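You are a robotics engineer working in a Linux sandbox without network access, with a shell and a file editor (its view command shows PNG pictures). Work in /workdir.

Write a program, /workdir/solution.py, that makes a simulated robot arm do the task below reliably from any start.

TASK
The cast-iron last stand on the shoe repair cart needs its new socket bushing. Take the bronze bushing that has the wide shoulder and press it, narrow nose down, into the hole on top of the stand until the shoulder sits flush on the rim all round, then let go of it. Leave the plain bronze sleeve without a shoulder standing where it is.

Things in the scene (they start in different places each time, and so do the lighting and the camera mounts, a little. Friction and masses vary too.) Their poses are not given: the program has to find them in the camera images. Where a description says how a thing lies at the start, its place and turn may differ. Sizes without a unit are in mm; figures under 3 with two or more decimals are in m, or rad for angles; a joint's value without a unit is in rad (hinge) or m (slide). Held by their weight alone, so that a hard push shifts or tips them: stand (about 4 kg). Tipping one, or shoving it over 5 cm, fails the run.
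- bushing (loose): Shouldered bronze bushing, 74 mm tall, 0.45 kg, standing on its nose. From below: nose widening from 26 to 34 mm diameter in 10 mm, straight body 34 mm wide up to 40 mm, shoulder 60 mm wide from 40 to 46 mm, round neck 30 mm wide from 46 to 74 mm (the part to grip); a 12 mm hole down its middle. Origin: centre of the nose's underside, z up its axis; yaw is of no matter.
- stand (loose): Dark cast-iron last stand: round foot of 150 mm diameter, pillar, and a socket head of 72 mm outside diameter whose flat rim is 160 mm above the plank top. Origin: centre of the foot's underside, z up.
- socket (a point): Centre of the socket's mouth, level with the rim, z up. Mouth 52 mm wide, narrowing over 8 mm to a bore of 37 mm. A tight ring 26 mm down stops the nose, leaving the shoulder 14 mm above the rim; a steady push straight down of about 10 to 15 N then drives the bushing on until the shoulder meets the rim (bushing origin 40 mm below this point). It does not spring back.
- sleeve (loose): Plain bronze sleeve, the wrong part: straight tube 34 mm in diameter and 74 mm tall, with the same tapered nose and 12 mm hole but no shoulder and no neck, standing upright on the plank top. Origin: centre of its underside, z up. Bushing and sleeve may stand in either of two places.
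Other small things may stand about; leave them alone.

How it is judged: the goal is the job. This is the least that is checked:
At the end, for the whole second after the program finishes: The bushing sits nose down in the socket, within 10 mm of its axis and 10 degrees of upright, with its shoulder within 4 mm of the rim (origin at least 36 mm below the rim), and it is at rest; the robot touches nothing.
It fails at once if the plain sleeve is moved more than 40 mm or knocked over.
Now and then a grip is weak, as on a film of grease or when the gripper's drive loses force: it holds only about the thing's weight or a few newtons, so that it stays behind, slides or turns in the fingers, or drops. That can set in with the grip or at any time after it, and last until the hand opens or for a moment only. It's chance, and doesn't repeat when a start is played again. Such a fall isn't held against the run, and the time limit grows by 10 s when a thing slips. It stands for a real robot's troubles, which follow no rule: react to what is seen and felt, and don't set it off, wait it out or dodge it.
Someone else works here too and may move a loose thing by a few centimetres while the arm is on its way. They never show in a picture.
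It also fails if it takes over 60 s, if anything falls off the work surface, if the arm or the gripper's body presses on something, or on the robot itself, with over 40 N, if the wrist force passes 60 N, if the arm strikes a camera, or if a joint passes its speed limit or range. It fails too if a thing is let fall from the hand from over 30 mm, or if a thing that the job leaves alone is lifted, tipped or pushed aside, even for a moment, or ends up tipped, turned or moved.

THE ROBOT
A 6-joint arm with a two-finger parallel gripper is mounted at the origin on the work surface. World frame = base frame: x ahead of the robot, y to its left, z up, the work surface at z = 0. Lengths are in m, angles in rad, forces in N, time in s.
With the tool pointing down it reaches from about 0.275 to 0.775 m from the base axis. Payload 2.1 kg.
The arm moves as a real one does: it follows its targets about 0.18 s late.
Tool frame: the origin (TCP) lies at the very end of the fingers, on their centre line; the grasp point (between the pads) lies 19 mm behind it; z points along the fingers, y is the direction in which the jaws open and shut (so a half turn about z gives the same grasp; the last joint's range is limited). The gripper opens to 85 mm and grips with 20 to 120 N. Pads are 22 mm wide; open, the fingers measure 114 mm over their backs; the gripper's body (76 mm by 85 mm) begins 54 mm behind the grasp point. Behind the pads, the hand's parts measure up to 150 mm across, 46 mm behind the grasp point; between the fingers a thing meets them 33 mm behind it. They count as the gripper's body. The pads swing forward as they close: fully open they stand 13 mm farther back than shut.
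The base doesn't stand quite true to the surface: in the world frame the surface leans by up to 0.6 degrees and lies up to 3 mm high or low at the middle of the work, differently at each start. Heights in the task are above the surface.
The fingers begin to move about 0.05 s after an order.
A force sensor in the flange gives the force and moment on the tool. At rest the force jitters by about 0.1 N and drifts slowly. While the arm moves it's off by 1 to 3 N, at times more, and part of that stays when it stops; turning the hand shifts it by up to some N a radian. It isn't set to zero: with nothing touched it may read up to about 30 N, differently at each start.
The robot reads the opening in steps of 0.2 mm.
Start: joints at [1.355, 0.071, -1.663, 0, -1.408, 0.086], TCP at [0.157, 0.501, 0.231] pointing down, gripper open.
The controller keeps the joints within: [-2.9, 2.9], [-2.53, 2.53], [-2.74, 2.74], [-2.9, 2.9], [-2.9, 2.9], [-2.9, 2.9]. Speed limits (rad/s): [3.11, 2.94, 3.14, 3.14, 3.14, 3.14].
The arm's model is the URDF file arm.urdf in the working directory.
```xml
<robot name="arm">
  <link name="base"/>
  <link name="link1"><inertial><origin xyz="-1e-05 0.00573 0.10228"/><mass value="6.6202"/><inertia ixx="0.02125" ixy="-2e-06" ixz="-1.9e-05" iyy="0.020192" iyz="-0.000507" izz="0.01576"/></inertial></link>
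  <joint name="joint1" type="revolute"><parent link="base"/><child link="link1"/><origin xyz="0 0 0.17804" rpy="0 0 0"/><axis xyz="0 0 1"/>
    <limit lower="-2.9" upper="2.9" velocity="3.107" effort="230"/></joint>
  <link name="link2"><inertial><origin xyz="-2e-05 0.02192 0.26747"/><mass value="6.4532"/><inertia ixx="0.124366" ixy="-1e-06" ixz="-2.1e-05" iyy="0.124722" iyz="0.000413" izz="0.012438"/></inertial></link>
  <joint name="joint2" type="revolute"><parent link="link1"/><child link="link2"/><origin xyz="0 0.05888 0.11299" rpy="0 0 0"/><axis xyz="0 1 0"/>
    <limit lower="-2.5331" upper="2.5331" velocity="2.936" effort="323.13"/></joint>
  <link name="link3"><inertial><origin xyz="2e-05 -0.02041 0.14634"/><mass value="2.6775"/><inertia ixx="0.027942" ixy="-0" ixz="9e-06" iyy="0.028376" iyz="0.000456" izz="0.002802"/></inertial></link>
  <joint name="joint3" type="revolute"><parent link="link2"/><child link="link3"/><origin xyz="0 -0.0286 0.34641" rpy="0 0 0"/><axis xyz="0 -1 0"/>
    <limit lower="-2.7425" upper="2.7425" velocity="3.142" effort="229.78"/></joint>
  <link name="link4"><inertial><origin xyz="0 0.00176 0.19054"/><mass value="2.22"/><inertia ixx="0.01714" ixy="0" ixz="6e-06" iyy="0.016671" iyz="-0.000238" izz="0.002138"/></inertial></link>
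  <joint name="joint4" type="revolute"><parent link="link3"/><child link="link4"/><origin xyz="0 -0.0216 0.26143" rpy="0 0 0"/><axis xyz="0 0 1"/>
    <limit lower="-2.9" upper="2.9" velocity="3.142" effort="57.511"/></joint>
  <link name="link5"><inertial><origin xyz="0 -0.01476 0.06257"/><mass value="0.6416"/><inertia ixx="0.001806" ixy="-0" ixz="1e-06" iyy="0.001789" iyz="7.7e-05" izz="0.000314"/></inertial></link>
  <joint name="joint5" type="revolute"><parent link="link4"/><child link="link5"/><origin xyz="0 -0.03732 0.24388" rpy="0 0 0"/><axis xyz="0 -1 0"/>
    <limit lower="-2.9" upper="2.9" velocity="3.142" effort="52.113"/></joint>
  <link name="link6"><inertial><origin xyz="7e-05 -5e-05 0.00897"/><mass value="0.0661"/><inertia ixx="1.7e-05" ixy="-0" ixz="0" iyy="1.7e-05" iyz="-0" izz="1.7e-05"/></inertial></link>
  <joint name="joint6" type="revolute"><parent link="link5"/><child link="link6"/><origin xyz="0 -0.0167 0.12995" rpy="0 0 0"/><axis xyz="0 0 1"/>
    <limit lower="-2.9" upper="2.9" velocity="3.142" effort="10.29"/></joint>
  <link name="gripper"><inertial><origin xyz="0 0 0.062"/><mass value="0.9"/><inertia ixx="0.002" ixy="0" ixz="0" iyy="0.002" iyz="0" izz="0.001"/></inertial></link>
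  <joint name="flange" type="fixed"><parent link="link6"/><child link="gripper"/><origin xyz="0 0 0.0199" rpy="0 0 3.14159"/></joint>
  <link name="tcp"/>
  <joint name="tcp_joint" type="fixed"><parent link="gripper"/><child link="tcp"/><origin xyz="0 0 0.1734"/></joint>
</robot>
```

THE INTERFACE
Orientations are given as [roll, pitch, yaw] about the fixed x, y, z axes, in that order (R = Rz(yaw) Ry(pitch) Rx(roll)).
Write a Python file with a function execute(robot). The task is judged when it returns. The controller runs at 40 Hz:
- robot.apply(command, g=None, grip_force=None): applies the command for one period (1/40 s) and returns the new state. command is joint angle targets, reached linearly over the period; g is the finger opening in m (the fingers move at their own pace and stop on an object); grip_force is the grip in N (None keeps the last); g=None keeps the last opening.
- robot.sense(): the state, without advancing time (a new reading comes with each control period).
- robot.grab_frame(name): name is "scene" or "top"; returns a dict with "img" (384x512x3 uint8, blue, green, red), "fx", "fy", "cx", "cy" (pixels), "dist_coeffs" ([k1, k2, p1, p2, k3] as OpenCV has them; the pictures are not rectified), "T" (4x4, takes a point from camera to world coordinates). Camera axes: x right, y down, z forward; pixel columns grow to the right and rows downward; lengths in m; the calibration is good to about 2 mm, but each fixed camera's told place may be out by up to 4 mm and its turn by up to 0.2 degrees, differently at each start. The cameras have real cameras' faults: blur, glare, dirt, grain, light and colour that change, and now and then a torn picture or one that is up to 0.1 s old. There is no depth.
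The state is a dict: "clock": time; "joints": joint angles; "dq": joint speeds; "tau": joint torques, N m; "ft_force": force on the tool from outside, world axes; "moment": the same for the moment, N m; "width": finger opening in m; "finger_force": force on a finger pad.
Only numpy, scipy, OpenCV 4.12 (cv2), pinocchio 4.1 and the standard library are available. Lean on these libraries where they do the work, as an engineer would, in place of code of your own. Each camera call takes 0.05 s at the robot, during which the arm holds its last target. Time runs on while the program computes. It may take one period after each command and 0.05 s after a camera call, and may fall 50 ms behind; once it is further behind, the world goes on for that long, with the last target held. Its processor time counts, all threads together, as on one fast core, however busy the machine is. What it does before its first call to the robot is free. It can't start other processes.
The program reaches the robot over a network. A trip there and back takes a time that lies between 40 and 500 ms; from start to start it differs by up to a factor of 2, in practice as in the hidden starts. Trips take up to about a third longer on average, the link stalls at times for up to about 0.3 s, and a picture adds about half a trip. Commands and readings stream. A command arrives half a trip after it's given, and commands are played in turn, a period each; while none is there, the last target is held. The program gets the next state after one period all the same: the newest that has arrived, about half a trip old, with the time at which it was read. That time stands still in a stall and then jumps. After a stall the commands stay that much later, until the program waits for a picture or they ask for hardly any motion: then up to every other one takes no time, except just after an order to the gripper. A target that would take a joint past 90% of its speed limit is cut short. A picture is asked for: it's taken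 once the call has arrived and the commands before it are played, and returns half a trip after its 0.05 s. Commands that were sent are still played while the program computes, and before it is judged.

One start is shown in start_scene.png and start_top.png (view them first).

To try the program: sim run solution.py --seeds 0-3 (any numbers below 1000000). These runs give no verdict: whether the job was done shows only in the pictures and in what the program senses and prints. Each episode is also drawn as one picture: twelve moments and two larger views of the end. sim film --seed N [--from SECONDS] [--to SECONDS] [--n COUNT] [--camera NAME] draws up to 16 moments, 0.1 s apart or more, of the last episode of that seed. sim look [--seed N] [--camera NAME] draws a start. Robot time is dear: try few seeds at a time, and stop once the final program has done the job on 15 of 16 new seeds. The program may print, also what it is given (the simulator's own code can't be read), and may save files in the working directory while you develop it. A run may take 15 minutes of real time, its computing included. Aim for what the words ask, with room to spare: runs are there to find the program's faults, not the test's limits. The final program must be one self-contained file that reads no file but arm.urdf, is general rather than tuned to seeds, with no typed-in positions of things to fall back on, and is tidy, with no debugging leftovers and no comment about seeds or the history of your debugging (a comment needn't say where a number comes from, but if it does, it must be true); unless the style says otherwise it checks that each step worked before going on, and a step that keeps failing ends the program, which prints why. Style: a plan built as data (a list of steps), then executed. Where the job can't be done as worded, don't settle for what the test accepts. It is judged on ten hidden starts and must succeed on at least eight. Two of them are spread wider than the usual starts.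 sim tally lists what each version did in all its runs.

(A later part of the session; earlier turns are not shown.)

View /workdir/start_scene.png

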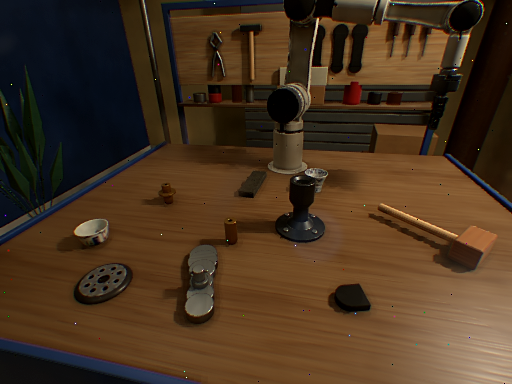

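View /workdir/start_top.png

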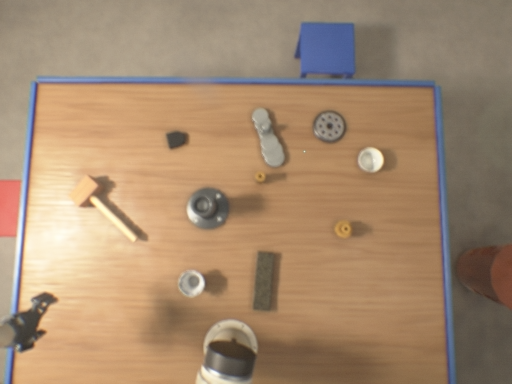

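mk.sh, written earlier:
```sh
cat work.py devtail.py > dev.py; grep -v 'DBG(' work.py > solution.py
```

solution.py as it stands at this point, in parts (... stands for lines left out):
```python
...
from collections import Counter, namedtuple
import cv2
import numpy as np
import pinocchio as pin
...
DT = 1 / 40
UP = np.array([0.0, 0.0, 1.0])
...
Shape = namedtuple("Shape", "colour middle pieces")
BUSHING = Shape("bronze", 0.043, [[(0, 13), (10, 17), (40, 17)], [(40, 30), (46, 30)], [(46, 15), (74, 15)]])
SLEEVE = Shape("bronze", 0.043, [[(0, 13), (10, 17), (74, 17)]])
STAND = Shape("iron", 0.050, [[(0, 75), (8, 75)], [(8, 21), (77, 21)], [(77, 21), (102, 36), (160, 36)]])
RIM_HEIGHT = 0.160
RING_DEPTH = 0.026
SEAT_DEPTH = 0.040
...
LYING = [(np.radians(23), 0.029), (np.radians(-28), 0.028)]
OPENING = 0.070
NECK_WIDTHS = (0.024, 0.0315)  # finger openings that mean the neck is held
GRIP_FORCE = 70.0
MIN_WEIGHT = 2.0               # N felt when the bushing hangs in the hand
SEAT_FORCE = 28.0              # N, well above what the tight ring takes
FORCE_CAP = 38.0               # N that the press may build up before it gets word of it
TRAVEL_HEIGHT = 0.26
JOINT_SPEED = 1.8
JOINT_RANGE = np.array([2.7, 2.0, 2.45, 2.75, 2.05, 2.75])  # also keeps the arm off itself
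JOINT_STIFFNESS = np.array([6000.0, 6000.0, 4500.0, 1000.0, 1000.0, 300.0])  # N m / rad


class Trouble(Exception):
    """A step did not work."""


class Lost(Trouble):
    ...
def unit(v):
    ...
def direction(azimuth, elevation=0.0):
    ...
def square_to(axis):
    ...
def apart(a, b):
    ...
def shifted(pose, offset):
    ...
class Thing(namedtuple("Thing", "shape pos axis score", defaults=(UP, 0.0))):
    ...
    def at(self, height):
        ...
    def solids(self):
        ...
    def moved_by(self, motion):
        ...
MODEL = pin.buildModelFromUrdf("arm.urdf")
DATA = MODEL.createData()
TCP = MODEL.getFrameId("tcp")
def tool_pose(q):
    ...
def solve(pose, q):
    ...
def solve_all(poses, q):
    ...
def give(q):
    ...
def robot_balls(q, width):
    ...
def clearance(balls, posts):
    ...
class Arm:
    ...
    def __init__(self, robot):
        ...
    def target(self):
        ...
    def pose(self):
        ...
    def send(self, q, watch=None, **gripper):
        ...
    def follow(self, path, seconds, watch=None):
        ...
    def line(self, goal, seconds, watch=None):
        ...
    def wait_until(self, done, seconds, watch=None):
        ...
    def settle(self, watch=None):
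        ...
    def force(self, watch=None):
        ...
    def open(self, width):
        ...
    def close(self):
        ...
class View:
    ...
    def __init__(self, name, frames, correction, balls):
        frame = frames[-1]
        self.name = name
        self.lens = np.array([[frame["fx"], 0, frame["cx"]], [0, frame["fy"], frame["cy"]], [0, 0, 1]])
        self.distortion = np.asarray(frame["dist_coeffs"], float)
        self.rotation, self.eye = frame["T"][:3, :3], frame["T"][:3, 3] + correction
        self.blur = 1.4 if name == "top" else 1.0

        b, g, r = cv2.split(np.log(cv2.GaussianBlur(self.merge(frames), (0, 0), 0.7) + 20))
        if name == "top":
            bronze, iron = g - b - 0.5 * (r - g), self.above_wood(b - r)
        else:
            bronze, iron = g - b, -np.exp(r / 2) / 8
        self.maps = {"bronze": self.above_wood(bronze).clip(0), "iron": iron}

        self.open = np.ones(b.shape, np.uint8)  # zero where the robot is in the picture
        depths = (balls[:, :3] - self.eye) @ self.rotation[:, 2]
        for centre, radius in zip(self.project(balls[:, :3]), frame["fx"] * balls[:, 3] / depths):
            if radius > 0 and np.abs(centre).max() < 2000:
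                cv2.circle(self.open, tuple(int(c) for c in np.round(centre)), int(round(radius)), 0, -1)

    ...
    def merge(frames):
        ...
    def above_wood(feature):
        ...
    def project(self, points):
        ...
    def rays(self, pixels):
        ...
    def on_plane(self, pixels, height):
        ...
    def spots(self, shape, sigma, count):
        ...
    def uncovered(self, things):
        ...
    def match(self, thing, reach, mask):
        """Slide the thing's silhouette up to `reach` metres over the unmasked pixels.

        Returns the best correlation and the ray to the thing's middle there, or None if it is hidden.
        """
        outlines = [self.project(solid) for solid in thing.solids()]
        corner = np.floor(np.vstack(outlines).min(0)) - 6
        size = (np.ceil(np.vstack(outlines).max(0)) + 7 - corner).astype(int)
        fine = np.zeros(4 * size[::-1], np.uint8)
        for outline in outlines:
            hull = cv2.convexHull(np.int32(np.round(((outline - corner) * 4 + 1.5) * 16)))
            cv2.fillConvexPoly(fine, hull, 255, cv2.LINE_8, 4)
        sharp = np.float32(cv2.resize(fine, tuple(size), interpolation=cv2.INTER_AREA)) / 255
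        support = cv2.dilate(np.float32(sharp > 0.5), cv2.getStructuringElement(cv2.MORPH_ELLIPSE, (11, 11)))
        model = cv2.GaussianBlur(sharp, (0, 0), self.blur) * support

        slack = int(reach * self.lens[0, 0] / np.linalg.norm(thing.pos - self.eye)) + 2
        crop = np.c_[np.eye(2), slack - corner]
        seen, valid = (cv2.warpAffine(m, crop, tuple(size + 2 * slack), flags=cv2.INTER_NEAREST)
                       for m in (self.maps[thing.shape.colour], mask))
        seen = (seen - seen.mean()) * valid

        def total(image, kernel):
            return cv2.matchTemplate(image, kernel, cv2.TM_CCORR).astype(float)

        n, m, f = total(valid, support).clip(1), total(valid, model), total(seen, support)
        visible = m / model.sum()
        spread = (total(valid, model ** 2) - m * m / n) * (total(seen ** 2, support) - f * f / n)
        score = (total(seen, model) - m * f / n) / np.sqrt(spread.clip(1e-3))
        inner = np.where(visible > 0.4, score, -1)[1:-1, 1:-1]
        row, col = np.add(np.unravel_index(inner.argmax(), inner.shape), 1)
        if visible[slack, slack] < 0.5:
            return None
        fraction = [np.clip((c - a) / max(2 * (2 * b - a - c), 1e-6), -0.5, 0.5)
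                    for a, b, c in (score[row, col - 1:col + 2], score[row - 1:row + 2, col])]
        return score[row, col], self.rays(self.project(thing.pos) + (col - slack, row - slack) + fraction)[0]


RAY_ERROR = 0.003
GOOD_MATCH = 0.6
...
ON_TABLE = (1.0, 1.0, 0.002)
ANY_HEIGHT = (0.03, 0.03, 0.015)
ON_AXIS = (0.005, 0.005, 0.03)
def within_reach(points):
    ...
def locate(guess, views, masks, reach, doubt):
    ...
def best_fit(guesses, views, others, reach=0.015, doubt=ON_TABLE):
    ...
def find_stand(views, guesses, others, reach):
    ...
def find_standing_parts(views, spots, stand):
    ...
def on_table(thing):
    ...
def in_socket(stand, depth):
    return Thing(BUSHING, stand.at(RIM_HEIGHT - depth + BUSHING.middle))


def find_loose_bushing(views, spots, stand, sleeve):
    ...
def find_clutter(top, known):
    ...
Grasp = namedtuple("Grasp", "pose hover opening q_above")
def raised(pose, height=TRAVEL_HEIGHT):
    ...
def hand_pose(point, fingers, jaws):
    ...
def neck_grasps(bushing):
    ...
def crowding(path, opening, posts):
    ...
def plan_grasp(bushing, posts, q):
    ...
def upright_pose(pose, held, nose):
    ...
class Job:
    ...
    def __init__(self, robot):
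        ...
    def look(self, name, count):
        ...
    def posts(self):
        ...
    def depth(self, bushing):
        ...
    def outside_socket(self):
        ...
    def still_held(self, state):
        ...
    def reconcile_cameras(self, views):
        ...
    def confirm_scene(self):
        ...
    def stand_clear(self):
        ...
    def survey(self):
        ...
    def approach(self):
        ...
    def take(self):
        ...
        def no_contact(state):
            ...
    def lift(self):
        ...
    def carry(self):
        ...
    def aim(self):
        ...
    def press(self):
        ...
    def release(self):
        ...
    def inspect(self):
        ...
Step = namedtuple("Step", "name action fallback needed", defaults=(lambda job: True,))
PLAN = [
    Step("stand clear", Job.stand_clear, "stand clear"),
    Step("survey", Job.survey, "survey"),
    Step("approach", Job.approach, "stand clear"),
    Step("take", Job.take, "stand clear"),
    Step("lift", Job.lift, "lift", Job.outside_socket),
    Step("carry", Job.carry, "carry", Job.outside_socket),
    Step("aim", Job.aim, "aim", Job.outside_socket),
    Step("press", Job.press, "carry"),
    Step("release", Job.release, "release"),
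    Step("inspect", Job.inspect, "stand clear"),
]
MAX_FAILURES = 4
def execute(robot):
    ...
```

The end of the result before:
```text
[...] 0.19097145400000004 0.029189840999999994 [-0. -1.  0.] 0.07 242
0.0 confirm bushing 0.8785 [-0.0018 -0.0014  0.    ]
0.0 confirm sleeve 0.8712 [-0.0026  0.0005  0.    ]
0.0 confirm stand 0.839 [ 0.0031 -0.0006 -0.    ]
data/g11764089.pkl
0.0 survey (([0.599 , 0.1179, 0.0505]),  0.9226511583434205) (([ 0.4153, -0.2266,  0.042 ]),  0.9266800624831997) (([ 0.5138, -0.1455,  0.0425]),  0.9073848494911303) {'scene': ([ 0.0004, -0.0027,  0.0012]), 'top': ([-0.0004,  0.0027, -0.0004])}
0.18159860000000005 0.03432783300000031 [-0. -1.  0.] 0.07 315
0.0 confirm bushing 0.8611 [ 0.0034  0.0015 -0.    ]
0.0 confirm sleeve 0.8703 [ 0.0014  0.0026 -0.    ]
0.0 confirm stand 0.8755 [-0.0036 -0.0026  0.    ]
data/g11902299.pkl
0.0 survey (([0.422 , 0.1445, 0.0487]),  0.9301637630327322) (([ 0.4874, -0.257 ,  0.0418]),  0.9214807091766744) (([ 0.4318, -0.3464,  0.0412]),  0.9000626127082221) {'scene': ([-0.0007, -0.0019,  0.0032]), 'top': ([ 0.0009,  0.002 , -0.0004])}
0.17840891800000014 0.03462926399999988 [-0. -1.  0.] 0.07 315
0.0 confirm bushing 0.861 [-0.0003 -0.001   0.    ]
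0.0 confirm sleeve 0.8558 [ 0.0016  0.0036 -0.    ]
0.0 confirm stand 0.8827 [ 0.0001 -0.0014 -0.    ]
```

```bash
cd /workdir; cat > r.sh <<'E'
sim run ${2:-dev.py} --seeds $1 | sed 's/array(\[0., 0., 1.\]),//g; s/array//g; s/(forces smoothed.*limit)//'
E
sh r.sh 4-9
```

```text
seed 4: ran (24.27 s, 0.31 s of it while the program computed)
  peaks : {'wrist_N': 32.03, 'joint_speed': 0.57}
  printed:
    2.0 survey (([0.6965, 0.1325, 0.0509]),  0.9004508308096498) (([ 0.4859, -0.3192,  0.0451]),  0.9328193673733347) (([ 0.5407, -0.2037,  0.0449]),  0.9282756318639884) {'scene': ([ 0.0018,  0.0015, -0.0035]), 'top': ([-0.0018, -0.0014, -0.0003])}
    5.8 confirm bushing 0.6425 [-0.0095 -0.0005  0.    ]
    5.8 confirm sleeve 0.7381 [-0.0129 -0.0008  0.    ]
    5.8 confirm stand 0.8471 [ 0.0026 -0.0006 -0.    ]
    6.7 confirm bushing 0.884 [-0.0009 -0.0016  0.    ]
    6.7 confirm sleeve 0.8778 [-0.0003  0.0009 -0.    ]
    6.7 confirm stand 0.8409 [ 0.0033 -0.0005 -0.    ]
    9.6 weight 4.2806
    13.7 aim [0.6998 0.1316 0.0509] 0.8383 [-0.0001 -0.0008  0.0014] 0.8438 [-0.0872 -0.      0.9962] 0.8461
    20.0 seated 0.039 [-9.5969  0.1252 34.9042] [-0.0036  0.     -0.0523]
    22.9 inspect 0.0023 0.6271 [-0.      0.      0.1153] [0.6992 0.1318 0.0509]
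    The bushing is seated and released.
    data/r11760050_706.pkl
seed 5: ran (24.37 s, 0.3 s of it while the program computed)
  peaks : {'wrist_N': 31.69, 'joint_speed': 0.57}
  printed:
    2.1 survey (([0.5606, 0.0801, 0.0501]),  0.9140249768232743) (([ 0.5044, -0.2852,  0.043 ]),  0.8910424959924431) (([ 0.435 , -0.3175,  0.043 ]),  0.857763394417872) {'scene': ([-0.0011,  0.0028, -0.0001]), 'top': ([ 0.    , -0.0004, -0.    ])}
    5.8 confirm bushing 0.7862 [-0.0013 -0.0033  0.    ]
    5.8 confirm sleeve 0.0 [0. 0. 0.]
    5.8 confirm stand 0.8477 [-0.0015  0.0016  0.    ]
    8.6 weight 5.4455
    12.5 aim [0.559  0.0817 0.0501] 0.8572 [ 0.      0.0002 -0.0021] 0.8285 [-0.2588  0.      0.9659] 0.8505
    20.1 seated 0.0387 [-4.6069 -1.9936 33.0373] [-0.0007 -0.     -0.0507]
    22.9 inspect 0.0028 0.6427 [-0.      0.      0.1158] [0.5592 0.0817 0.0501]
    The bushing is seated and released.
    data/r11634464_744.pkl
seed 6: ran (22.17 s, 0.28 s of it while the program computed)
  peaks : {'wrist_N': 33.75, 'joint_speed': 0.56}
  printed:
    1.7 survey (([0.5321, 0.0972, 0.0498]),  0.8996310691499388) (([ 0.5242, -0.1719,  0.0426]),  0.8900915584980491) (([ 0.5149, -0.3227,  0.0426]),  0.905684139949163) {'scene': ([-0.0003, -0.0003,  0.001 ]), 'top': ([ 0.0002,  0.0004, -0.0002])}
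    4.9 confirm bushing 0.796 [ 0.0002 -0.0009  0.    ]
    4.9 confirm sleeve 0.8482 [-0.001   0.0022 -0.    ]
    4.9 confirm stand 0.8016 [ 0.0016 -0.0018 -0.    ]
    7.6 weight 4.8009
    11.1 aim [0.5332 0.0955 0.0498] 0.8192 [-0.0001 -0.0011  0.0048] 0.837 [-0.342   0.      0.9397] 0.8465
    18.2 seated 0.0348 [-5.2412  0.2263 34.6635] [-0.0005  0.     -0.0468]
    20.8 inspect 0.0044 0.645 [-0.     -0.0001  0.1174] [0.5345 0.0953 0.0498]
    The bushing is seated and released.
    data/r11626931_694.pkl
seed 7: ran (41.38 s, 0.47 s of it while the program computed)
  peaks : {'wrist_N': 40.59, 'joint_speed': 0.57}
  printed:
    1.5 survey (([0.4799, 0.2131, 0.0512]),  0.9278069431190392) (([ 0.5424, -0.3879,  0.0436]),  0.8532747648826768) (([ 0.4574, -0.1559,  0.0449]),  0.9304637892949181) {'scene': ([ 0.0024, -0.0026, -0.0022]), 'top': ([-0.0023,  0.0026, -0.0006])}
    5.0 confirm bushing 0.591 [ 0.0021  0.0074 -0.    ]
    5.0 confirm sleeve 0.7885 [-0.0079 -0.      0.    ]
    5.0 confirm stand 0.9086 [ 0.0003 -0.0013 -0.    ]
    5.6 confirm bushing 0.7929 [ 0.0049  0.0032 -0.    ]
    5.6 confirm sleeve 0.8967 [-0.0004  0.001   0.    ]
    5.6 confirm stand 0.9006 [ 0.0003 -0.0013 -0.    ]
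    8.2 weight 5.3024
    12.4 aim [0.4801 0.212  0.0512] 0.9131 [-0.0003 -0.0017 -0.0018] 0.6349 [ 0.0872 -0.      0.9962] 0.635
    19.4 seated 0.0371 [-6.8362 -5.5467 35.539 ] [-0.0028 -0.0023 -0.0489]
    21.9 inspect 0.005 0.6222 [-0.0001 -0.0007  0.118 ] [0.4799 0.212  0.0512]
    21.9 s, inspect: the shoulder stands 5 mm above the rim
    25.0 survey (([0.4789, 0.2134, 0.051 ]),  0.9285488375428079) (([0.4798, 0.2111, 0.1694]),  0.7953023172533645) (([ 0.4568, -0.156 ,  0.0441]),  0.9253876675268804) {'scene': ([ 0.0024, -0.0026, -0.0022]), 'top': ([-0.0023,  0.0026, -0.0006])}
    27.4 confirm bushing 0.0 [0. 0. 0.]
    27.4 confirm sleeve 0.5296 [-0.0242 -0.005   0.    ]
    27.4 confirm stand 0.9148 [ 0.0011 -0.0016 -0.    ]
    28.1 confirm bushing 0.0 [0. 0. 0.]
    28.1 confirm sleeve 0.8753 [-0.0039  0.      0.    ]
    28.1 confirm stand 0.9076 [ 0.0011 -0.0016 -0.    ]
    28.1 s, approach: the bushing is not seen where it was
    32.2 survey (([0.4789, 0.2134, 0.0509]),  0.925376792878267) (([0.4799, 0.2111, 0.1692]),  0.7924864000945693) (([ 0.4573, -0.1561,  0.0437]),  0.9467740674054979) {'scene': ([ 0.0024, -0.0026, -0.0022]), 'top': ([-0.0023,  0.0026, -0.0006])}
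    34.7 confirm bushing 0.0 [0. 0. 0.]
    34.7 confirm sleeve 0.7467 [-0.0144 -0.0017  0.    ]
    34.7 confirm stand 0.9105 [ 0.0008 -0.0016 -0.    ]
    37.5 seated 0.0352 [-10.5773  -5.2649  39.1193] [-0.0007 -0.0004 -0.0042]
    40.0 inspect 0.0045 0.6111 [-0.0001 -0.0006  0.1175] [0.4795 0.2121 0.0509]
    The bushing is seated and released.
    data/r11486592_1272.pkl
seed 8: stopped at 70.00 s: out of time (70.0 s, 0.94 s of it while the program computed)
  peaks : {'wrist_N': 35.34, 'joint_speed': 0.56}; upsets: ['bushing was moved 16 mm at 4.7 s']
  printed:
    1.9 survey (([0.422 , 0.1445, 0.0487]),  0.9297139221553827) (([ 0.4876, -0.2567,  0.0418]),  0.9172075694651258) (([ 0.4318, -0.3464,  0.0412]),  0.898497501676675) {'scene': ([-0.0007, -0.0019,  0.0032]), 'top': ([ 0.0009,  0.002 , -0.0004])}
    5.6 confirm bushing 0.8343 [ 0.0082  0.0119 -0.    ]
    5.6 confirm sleeve 0.8723 [-0.0032  0.0015  0.    ]
    5.6 confirm stand 0.8761 [-0.     -0.0015 -0.    ]
    6.5 confirm bushing 0.8366 [ 0.0081  0.0118 -0.    ]
    6.5 confirm sleeve 0.8731 [-0.0031  0.0015  0.    ]
    6.5 confirm stand 0.8761 [-0.     -0.0015 -0.    ]
    6.5 s, approach: the bushing is not seen where it was
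    12.5 survey (([0.4213, 0.1445, 0.0487]),  0.9279369306999663) (([ 0.4969, -0.2435,  0.0429]),  0.9132023904392712) (([ 0.4318, -0.3467,  0.041 ]),  0.9033590652868133) {'scene': ([-0.0007, -0.0019,  0.0032]), 'top': ([ 0.0009,  0.002 , -0.0004])}
    16.1 confirm bushing 0.8341 [ 0.001  -0.0004 -0.    ]
    16.1 confirm sleeve 0.8671 [-0.0015  0.0025  0.    ]
    16.1 confirm stand 0.8761 [ 0.0008 -0.0015 -0.    ]
    18.9 weight 4.063
    22.9 aim [0.422  0.143  0.0487] 0.8742 [-0.0002 -0.0021  0.0025] 0.8783 [-0.2588 -0.      0.9659] 0.9028
    31.3 seated 0.0362 [-5.0584  0.4701 32.4581] [-0.0008  0.     -0.0475]
    34.1 inspect 0.0071 0.5715 [-0.0001 -0.0007  0.1201] [0.4214 0.143  0.0487]
    34.1 s, inspect: the bushing is not seen in the socket
    38.8 survey (([0.421 , 0.1444, 0.0487]),  0.9229069369787651) (([0.423 , 0.1421, 0.1698]),  0.7658795929774123) (([ 0.4318, -0.3463,  0.0407]),  0.9039343143225311) {'scene': ([-0.0007, -0.0019,  0.0032]), 'top': ([ 0.0009,  0.002 , -0.0004])}
    41.5 confirm bushing 0.0 [0. 0. 0.]
    41.5 confirm sleeve 0.8607 [ 0.0026  0.0038 -0.    ]
    41.5 confirm stand 0.8618 [ 0.0004 -0.0013 -0.    ]
    42.3 confirm bushing 0.0 [0. 0. 0.]
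    42.3 confirm sleeve 0.8654 [ 0.0021  0.0037 -0.    ]
    42.3 confirm stand 0.8772 [ 0.0004 -0.0014 -0.    ]
    42.3 s, approach: the bushing is not seen where it was
    47.1 survey (([0.4212, 0.1444, 0.0488]),  0.9211818083191418) (([0.4231, 0.1419, 0.1697]),  0.7650993429883233) (([ 0.4319, -0.3466,  0.0405]),  0.8996800943573657) {'scene': ([-0.0007, -0.0019,  0.0032]), 'top': ([ 0.0009,  0.002 , -0.0004])}
    49.7 confirm bushing 0.0 [0. 0. 0.]
    49.7 confirm sleeve 0.8632 [ 0.0015  0.0035 -0.    ]
    49.7 confirm stand 0.8776 [ 0.0002 -0.0014 -0.    ]
    57.5 seated 0.0447 [-5.1128  0.6696 31.8623] [-0.0006  0.0013 -0.0161]
    60.4 inspect 0.0069 0.5742 [-0.0001 -0.0017  0.1199] [0.4216 0.1425 0.0488]
    60.4 s, inspect: the bushing is not seen in the socket
    65.0 survey (([0.4211, 0.1439, 0.0487]),  0.9235772463971098) (([0.4227, 0.1397, 0.169 ]),  0.7705212150705684) (([ 0.4318, -0.3467,  0.0403]),  0.898939866739437) {'scene': ([-0.0007, -0.0019,  0.0032]), 'top': ([ 0.0009,  0.002 , -0.0004])}
    67.6 confirm bushing 0.0 [0. 0. 0.]
    67.6 confirm sleeve 0.8589 [ 0.0018  0.0036 -0.    ]
    67.6 confirm stand 0.8715 [ 0.0003 -0.0014 -0.    ]
    data/r11902299_2169.pkl
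seed 9: ran (31.52 s, 0.78 s of it while the program computed)
  peaks : {'wrist_N': 31.98, 'joint_speed': 0.56}; upsets: ['bushing was moved 22 mm at 4.1 s']
  printed:
    1.7 survey (([0.6589, 0.0092, 0.0503]),  0.904442457310716) (([ 0.5095, -0.1071,  0.0437]),  0.9145029602408677) (([ 0.4463, -0.3026,  0.0433]),  0.8825276199712095) {'scene': ([ 0.0012, -0.0015, -0.0006]), 'top': ([-0.0011,  0.0015, -0.0004])}
    5.0 confirm bushing 0.8169 [-0.0215 -0.0123  0.    ]
    5.0 confirm sleeve 0.7347 [ 0.0106  0.01   -0.    ]
    5.0 confirm stand 0.8539 [ 0.0005 -0.0017 -0.    ]
    5.8 confirm bushing 0.8732 [-0.0193 -0.0114  0.    ]
    5.8 confirm sleeve 0.8926 [ 0.0043  0.005  -0.    ]
    5.8 confirm stand 0.8553 [ 0.0005 -0.0017 -0.    ]
    5.8 s, approach: the bushing is not seen where it was
    11.2 survey (([0.6594, 0.0092, 0.0504]),  0.9072901069794732) (([ 0.4903, -0.1171,  0.0432]),  0.9263659872423432) (([ 0.4483, -0.3024,  0.0433]),  0.902708748963977) {'scene': ([ 0.0012, -0.0015, -0.0006]), 'top': ([-0.0011,  0.0015, -0.0004])}
    14.5 confirm bushing 0.8823 [-0.0014 -0.002   0.    ]
    14.5 confirm sleeve 0.8937 [-0.0014  0.0029 -0.    ]
    14.5 confirm stand 0.8499 [ 0.0006 -0.0015 -0.    ]
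    17.3 weight 5.4095
    20.9 aim [0.6602 0.0079 0.0504] 0.8592 [ 0.0001 -0.0004  0.002 ] 0.8107 [-0.  0.  1.] 0.8107
    27.4 seated 0.0389 [-6.7391 -0.8453 36.8977] [-0.0009  0.     -0.0516]
    30.1 inspect 0.0016 0.6535 [-0.      0.0001  0.1146] [0.6595 0.0077 0.0504]
    The bushing is seated and released.
    data/r11696438_928.pkl
seed 4 drawn, picture: /workdir/pics/film_19_4.png
seed 5 drawn, picture: /workdir/pics/film_19_5.png
seed 6 drawn, picture: /workdir/pics/film_19_6.png
seed 7 drawn, picture: /workdir/pics/film_19_7.png
seed 8 drawn, picture: /workdir/pics/film_19_8.png
seed 9 drawn, picture: /workdir/pics/film_19_9.png
6 run
```

```bash
cd /workdir; cat > v2.py <<'E'
import pickle,glob,cv2,numpy as np,dev,pinocchio as pin
rows=[]
for fn in sorted(glob.glob('data/r*.pkl')):
    L=pickle.load(open(fn,'rb')); row=[]
    for tag,n in(('approach',2),('aim',3),('inspect',1)):
        fs=[f for f in L['fr'] if f[0]==tag]; fs=(fs+fs)[:n]
        for _,nm,f,s in fs:
            V=dev.View(nm,[f],0,dev.robot_balls(s['joints'],s['width'])); c=V.project(dev.tool_pose(s['joints']).translation-.04*dev.UP)[0]
            im=cv2.resize(cv2.getRectSubPix(f['img'],(80,80),tuple(np.round(c)+.5)),None,fx=4,fy=4,interpolation=2)
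            m=cv2.resize(cv2.getRectSubPix(V.open,(80,80),tuple(np.round(c)+.5)),None,fx=4,fy=4,interpolation=0)
            if len(row)==2: cv2.drawContours(im,cv2.findContours(m,1,1)[0],-1,(0,255,0))
            if len(row)==4: im=cv2.cvtColor(np.uint8(np.clip(200*cv2.resize(cv2.getRectSubPix(V.maps['bronze'],(80,80),tuple(np.round(c)+.5)),None,fx=4,fy=4,interpolation=2),0,255)),8)
            row.append(im)
    rows.append(np.hstack(row))
    P=[x for x in L['st'] if x[0]=='press']; 
    i=next(i for i,x in enumerate(L['st']) if x[0]=='release')-1
    _,q,s=L['st'][i]; F=s['ft_force']-P[15][2]['ft_force']; 
    d=dev.tool_pose(s['joints']).translation-dev.tool_pose(q).translation
    print(fn,F,d*1e3,'k',F[2]/d[2]/1e3,'model',1e-3/dev.give(q),'dq',(q-s['joints'])*1e3,'dtau',np.mean([x[2]['tau'] for x in L['st'][i-4:i]],0)-np.mean([x[2]['tau'] for x in P[30:45]],0))
cv2.imwrite('pics/a.png',np.vstack(rows))
E
python3 v2.py
```

View /workdir/pics/a.png

```text
data/r11486592_1272.pkl [-6.8856 -5.3714 35.5302] [2.085  1.2331 3.7483] k 9.47892930032388 model 9.969473987984966 dq [-1.1116  1.1085 -6.3338  1.6296  2.1436 -0.5105] dtau [ -2.9256   9.6932 -13.693    1.9884   2.5431  -0.1509]
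data/r11626931_694.pkl [-5.0611  0.1532 34.6029] [2.0484 0.1222 4.0389] k 8.56730776850219 model 9.663027640031412 dq [ 0.258   2.5679 -5.3585  0.8869  2.4236  0.2955] dtau [  0.5658  13.3398 -14.2753   1.0655   1.5424   0.099 ]
data/r11634464_744.pkl [-4.6116 -1.9238 33.2944] [ 1.9661 -0.0023  4.0511] k 8.218584742016326 model 9.244930803648224 dq [ 0.1804  2.7058 -5.0591  1.0905  2.2125  0.1243] dtau [ -1.581   14.2886 -13.5883   1.3195   1.4141   0.0255]
data/r11696438_928.pkl [-6.8157 -0.9861 36.9644] [ 1.8581 -0.3717  4.7308] k 7.81350460185606 model 7.744172418845732 dq [ 0.1091  2.3216 -6.318   1.4217  3.6275  0.3588] dtau [  0.2096  14.351  -14.5505   0.9177   2.0749   0.1093]
data/r11760050_706.pkl [-9.4678 -0.1606 34.9515] [ 2.4774 -0.4099  5.2915] k 6.6052042132972995 model 7.060036622624284 dq [ 1.1442  1.7151 -8.0799  0.6339  3.347   0.9548] dtau [  3.1058  15.1342 -13.433    0.7406   2.6614   0.2584]
data/r11902299_2169.pkl [-5.1001  0.3693 32.5013] [1.9057 0.2782 3.3293] k 9.762263937328603 model 11.409319912362438 dq [ 0.0623  1.6963 -5.1246  1.6772  2.3565  0.084 ] dtau [ -0.8686  10.2174 -13.505    1.2531   1.5841  -0.0494]
```

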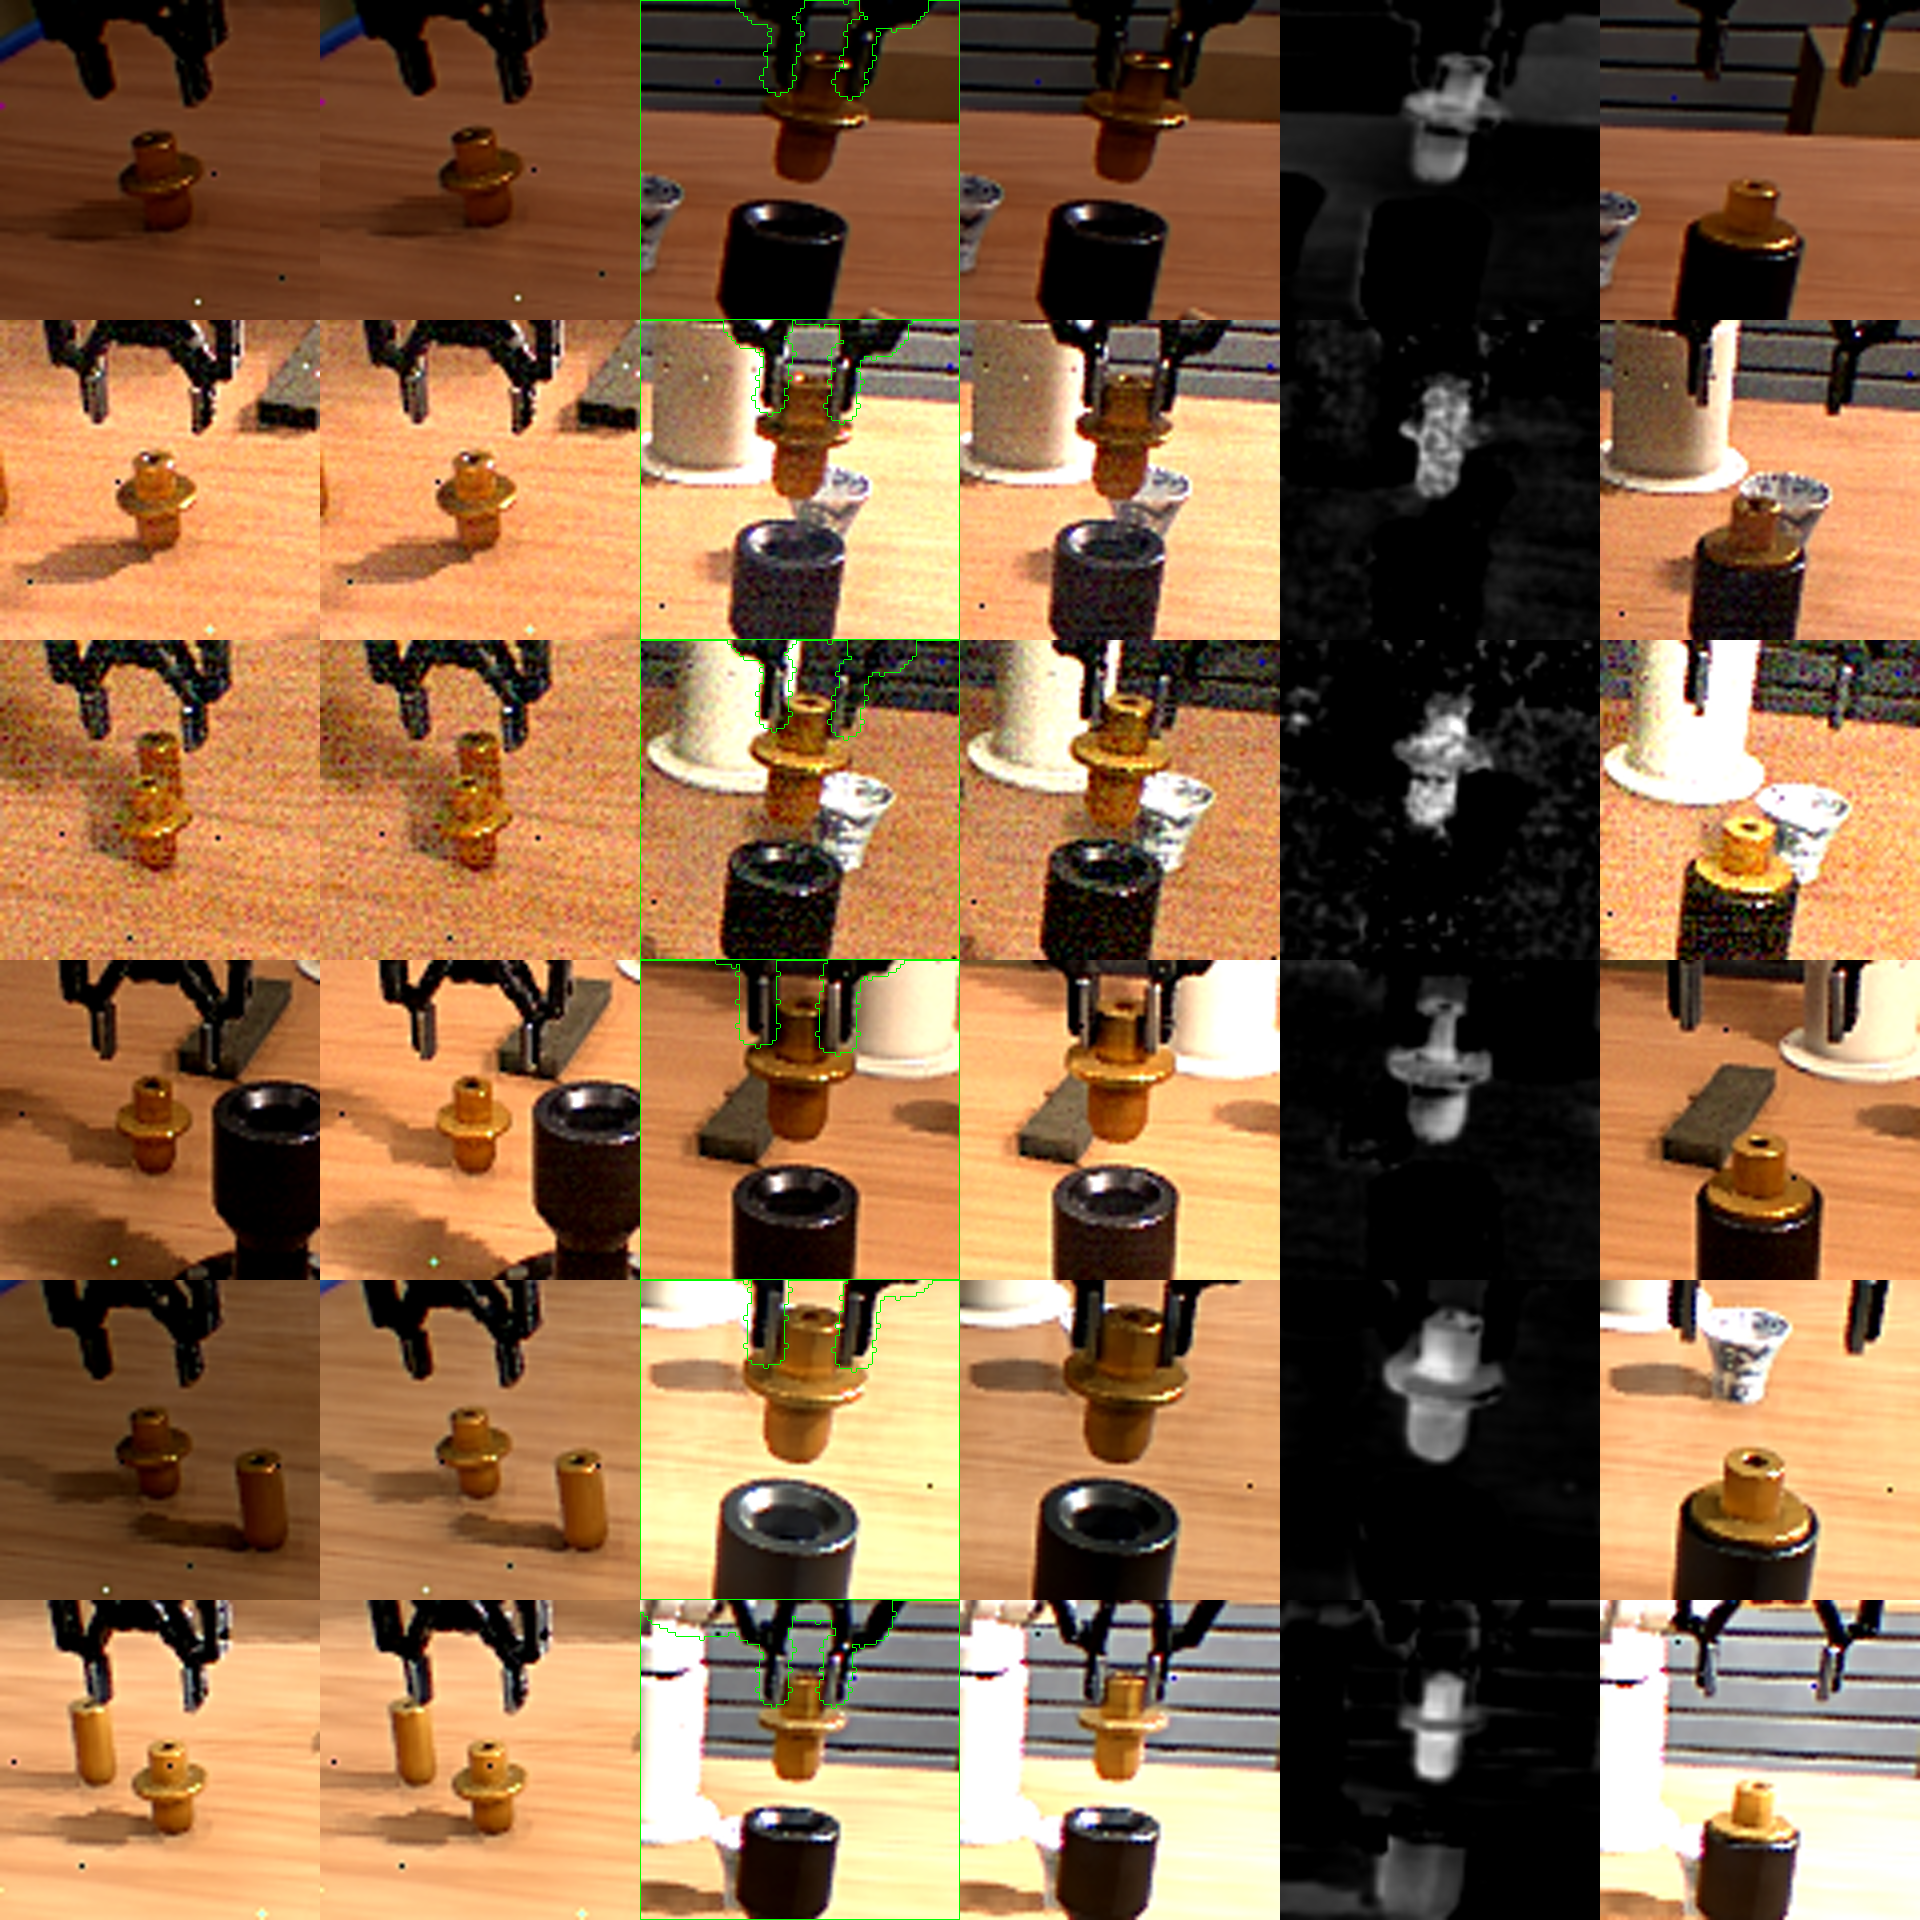

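```bash
cd /workdir; python3 - <<'E'
s=open('work.py').read()
s=s.replace('''        b, g, r = cv2.split(np.log(cv2.GaussianBlur(self.merge(frames), (0, 0), 0.7) + 20))
''','''        image = cv2.GaussianBlur(self.merge(frames), (0, 0), 0.7)
        wood = np.median(image[image.shape[0] // 2::4, ::4], axis=(0, 1)) + 1
        b, g, r = cv2.split(np.log(image / wood + P1))
''').replace('''bronze, iron = g - b, -np.exp(r / 2) / 8''','''bronze, iron = g - b - P3*(r-g), -np.exp(r.clip(None, P4) / 2)''')
s=s.replace('''        seen = (seen - seen.mean()) * valid
''','''        if thing.shape.colour == "bronze" and self.name == "scene":
            seen = np.tanh(seen / (P2 * max((seen * valid).max(), 0.2)))  # dull faces count nearly as much as bright
        seen = (seen - seen.mean()) * valid
''')
s=s.replace('''    return Thing(BUSHING, stand.at(RIM_HEIGHT - depth + BUSHING.middle))''','''    """What shows of a bushing whose nose is `depth` below the rim."""
    shown = BUSHING._replace(pieces=[[(1000 * depth, 17), (40, 17)], *BUSHING.pieces[1:]])
    return Thing(shown, stand.at(RIM_HEIGHT - depth + BUSHING.middle))''')
s=s.replace("[6000.0, 6000.0, 4500.0, 1000.0, 1000.0, 300.0]","[6000.0, 6000.0, 2600.0, 1000.0, 700.0, 300.0]")
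open('work.py','w').write(s)
E
sh mk.sh
cat > tune.py <<'E'
import pickle,glob,cv2,numpy as np,dev,pinocchio as pin
from dev import *
dev.DBG=lambda *a:0
np.set_printoptions(precision=2)
class R:
    def __init__(s,fr): s.fr=list(fr)
    def sense(s): return dict(joints=np.array([1.355,0.071,-1.663,0,-1.408,0.086]),width=.085,clock=0)
    def grab_frame(s,n): return s.fr.pop(0)[2]
Ls=[pickle.load(open(fn,'rb'))['fr'] for fn in sorted(glob.glob('data/r*.pkl'))]
for P in [(.2,9,0,9),(.1,9,0,0),(.2,.6,0,0),(.1,.6,0,-.1),(.3,.6,0,0),(.2,.4,0,-.2),(.2,.6,.3,0),(.2,.4,.3,0),(.4,.5,.0,0),(.2,.6,-.3,0)]:
    dev.P1,dev.P2,dev.P3,dev.P4=P; sc=[];dv=[];sv=[];tl=[];gp=[];gs=[];sl=[];ds=[]
    for fr in Ls:
        j=Job(R(fr)); j.survey()
        def V(fs): s=fs[-1][3]; return View('scene',[f[2] for f in fs],j.corrections['scene'],robot_balls(s['joints'],s['width']))
        ap=[f for f in fr if f[0]=='approach'][:4]
        for t,o in((j.bushing,[j.sleeve,j.stand]),(j.sleeve,[j.bushing,j.stand])):
            r=[best_fit([t],[V([f])],o,.025) for f in ap]
            if r[0].score: sc+=[x.score for x in r]; dv.append(np.ptp([x.pos[0] for x in r])*1e3)
        sv.append((best_fit([j.stand],[V(ap[:1])],[j.bushing]).pos-j.stand.pos)[0]*1e3)
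        a=[f for f in fr if f[0]=='aim'][:3]; T=tool_pose(a[-1][3]['joints']).translation; v=V(a)
        an=np.arange(-40,41,5); r=[best_fit([Thing(BUSHING,T+.01*UP-.019*direction(0,np.radians(90-x)),direction(0,np.radians(90-x)))],[v],[],.025,ON_AXIS) for x in an]
        k=np.argmax([x.score for x in r]); tl.append(an[k]); ds.append(r[k].score-r[8].score); sl.append((r[8].pos-T)[2]*1e3+9)
        v=V([f for f in fr if f[0]=='inspect'][:3]); st=find_stand([v],[j.stand],[in_socket(j.stand,.04)],.03)
        x=best_fit([in_socket(st,d) for d in(.026,.04)],[v],[],.025,(.002,.002,.03)); gp.append((x.at(0)[2]-st.at(.12)[2])*1e3); gs.append(x.score)
    print(P,'score',np.round([np.mean(sc),np.min(sc)],2),'ptp',np.round([np.mean(dv),np.max(dv)],1),'stand',np.round(sv,1),'\n   tilt',tl,np.array(ds),'slide',np.round(sl,1),'gap',np.round(gp,1),np.array(gs))
E
python3 tune.py
```

```text
(0.2, 9, 0, 9) score [0.86 0.72] ptp [2.1 6. ] stand [-1.2  1.6 -1.7  0.1  2.3 -0.2] 
   tilt [-5, -15, -20, 0, 0, -15] [0.01 0.01 0.03 0.   0.   0.02] slide [-0.8  4.6 -2.6  2.   1.2  2.6] gap [ 2.8  2.8  1.  -0.5  0.7  1.1] [0.86 0.87 0.79 0.82 0.78 0.79]
(0.1, 9, 0, 0) score [0.85 0.75] ptp [1.7 5.7] stand [-1.7  1.5 -0.9 -0.3  2.  -0.4] 
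   tilt [-5, -20, -20, 0, 0, -15] [0.01 0.01 0.04 0.   0.   0.02] slide [-0.5  4.9 -3.1  2.4  1.5  3. ] gap [ 2.3  2.4  1.  -0.8  0.3  1.1] [0.85 0.86 0.74 0.77 0.74 0.73]
(0.2, 0.6, 0, 0) score [0.9  0.73] ptp [1.9 6.1] stand [-1.5  1.5 -1.5  0.   2.3  0. ] 
   tilt [-5, -15, -15, 0, 0, -15] [0.01 0.01 0.02 0.   0.   0.02] slide [-0.8  4.2 -2.5  1.9  0.9  2.1] gap [ 2.6  2.7  0.9 -0.8  0.6  1.2] [0.91 0.9  0.85 0.88 0.85 0.85]
(0.1, 0.6, 0, -0.1) score [0.89 0.76] ptp [1.5 5.4] stand [-1.9  1.5 -1.4 -0.3  2.1 -0.2] 
   tilt [-5, -15, -20, 0, 0, -15] [0.01 0.01 0.03 0.   0.   0.02] slide [-0.5  4.5 -2.7  2.2  1.3  2.3] gap [ 2.3  2.5  1.1 -1.   0.3  1.3] [0.89 0.89 0.8  0.84 0.82 0.8 ]
(0.3, 0.6, 0, 0) score [0.89 0.7 ] ptp [2.2 6.6] stand [-1.4  1.7 -1.6  0.1  2.3  0.3] 
   tilt [-5, -15, -15, 0, 0, -15] [0.01 0.01 0.02 0.   0.   0.02] slide [-1.   4.1 -2.4  1.7  0.8  2. ] gap [ 2.7  2.6  0.8 -0.9  0.7  1.2] [0.91 0.9  0.87 0.9  0.87 0.87]
(0.2, 0.4, 0, -0.2) score [0.9  0.72] ptp [1.7 5.9] stand [-1.8  1.6 -1.8 -0.2  2.2  0.3] 
   tilt [-5, -15, -10, 0, 0, -10] [0.01 0.01 0.02 0.   0.   0.01] slide [-0.8  4.  -2.2  1.9  0.8  1.7] gap [ 2.6  2.5  0.9 -0.9  0.6  1.3] [0.92 0.9  0.87 0.91 0.88 0.86]
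(0.2, 0.6, 0.3, 0) score [0.88 0.67] ptp [2.8 7.5] stand [-0.8  2.1 -1.2  0.4  2.6  0.4] 
   tilt [-5, -15, -15, 0, 0, -15] [0.01 0.01 0.02 0.   0.   0.02] slide [-1.2  4.6 -2.5  1.7  1.3  2.2] gap [ 2.6  2.9  1.1 -0.7  0.7  1.7] [0.91 0.86 0.86 0.9  0.86 0.85]
(0.2, 0.4, 0.3, 0) score [0.89 0.66] ptp [2.8 7.6] stand [-1.   2.2 -1.6  0.4  2.6  0.6] 
   tilt [-5, -15, -10, 0, -5, -10] [0.01 0.01 0.02 0.   0.   0.01] slide [-1.3  4.3 -2.2  1.6  1.1  1.8] gap [ 2.8  3.   1.3 -0.7  0.8  1.8] [0.93 0.87 0.89 0.92 0.89 0.87]
(0.4, 0.5, 0.0, 0) score [0.89 0.68] ptp [2.5 7.6] stand [-1.4  1.9 -1.8  0.1  2.4  0.9] 
   tilt [-5, -15, -10, 0, 0, -10] [0.01 0.01 0.02 0.   0.   0.01] slide [-1.3  3.8 -2.2  1.6  0.5  1.6] gap [ 2.8  2.5  0.9 -0.8  0.8  1.3] [0.92 0.9  0.89 0.92 0.89 0.88]
(0.2, 0.6, -0.3, 0) score [0.9  0.77] ptp [1.1 4.1] stand [-2.3  1.2 -1.7 -0.5  1.9 -0.3] 
   tilt [-5, -15, -15, 0, 5, -15] [0.01 0.01 0.02 0.   0.   0.02] slide [-0.4  4.2 -2.5  2.2  1.1  2.1] gap [ 2.6  2.5  0.7 -0.9  0.4  1.1] [0.9  0.92 0.83 0.86 0.85 0.83]
```

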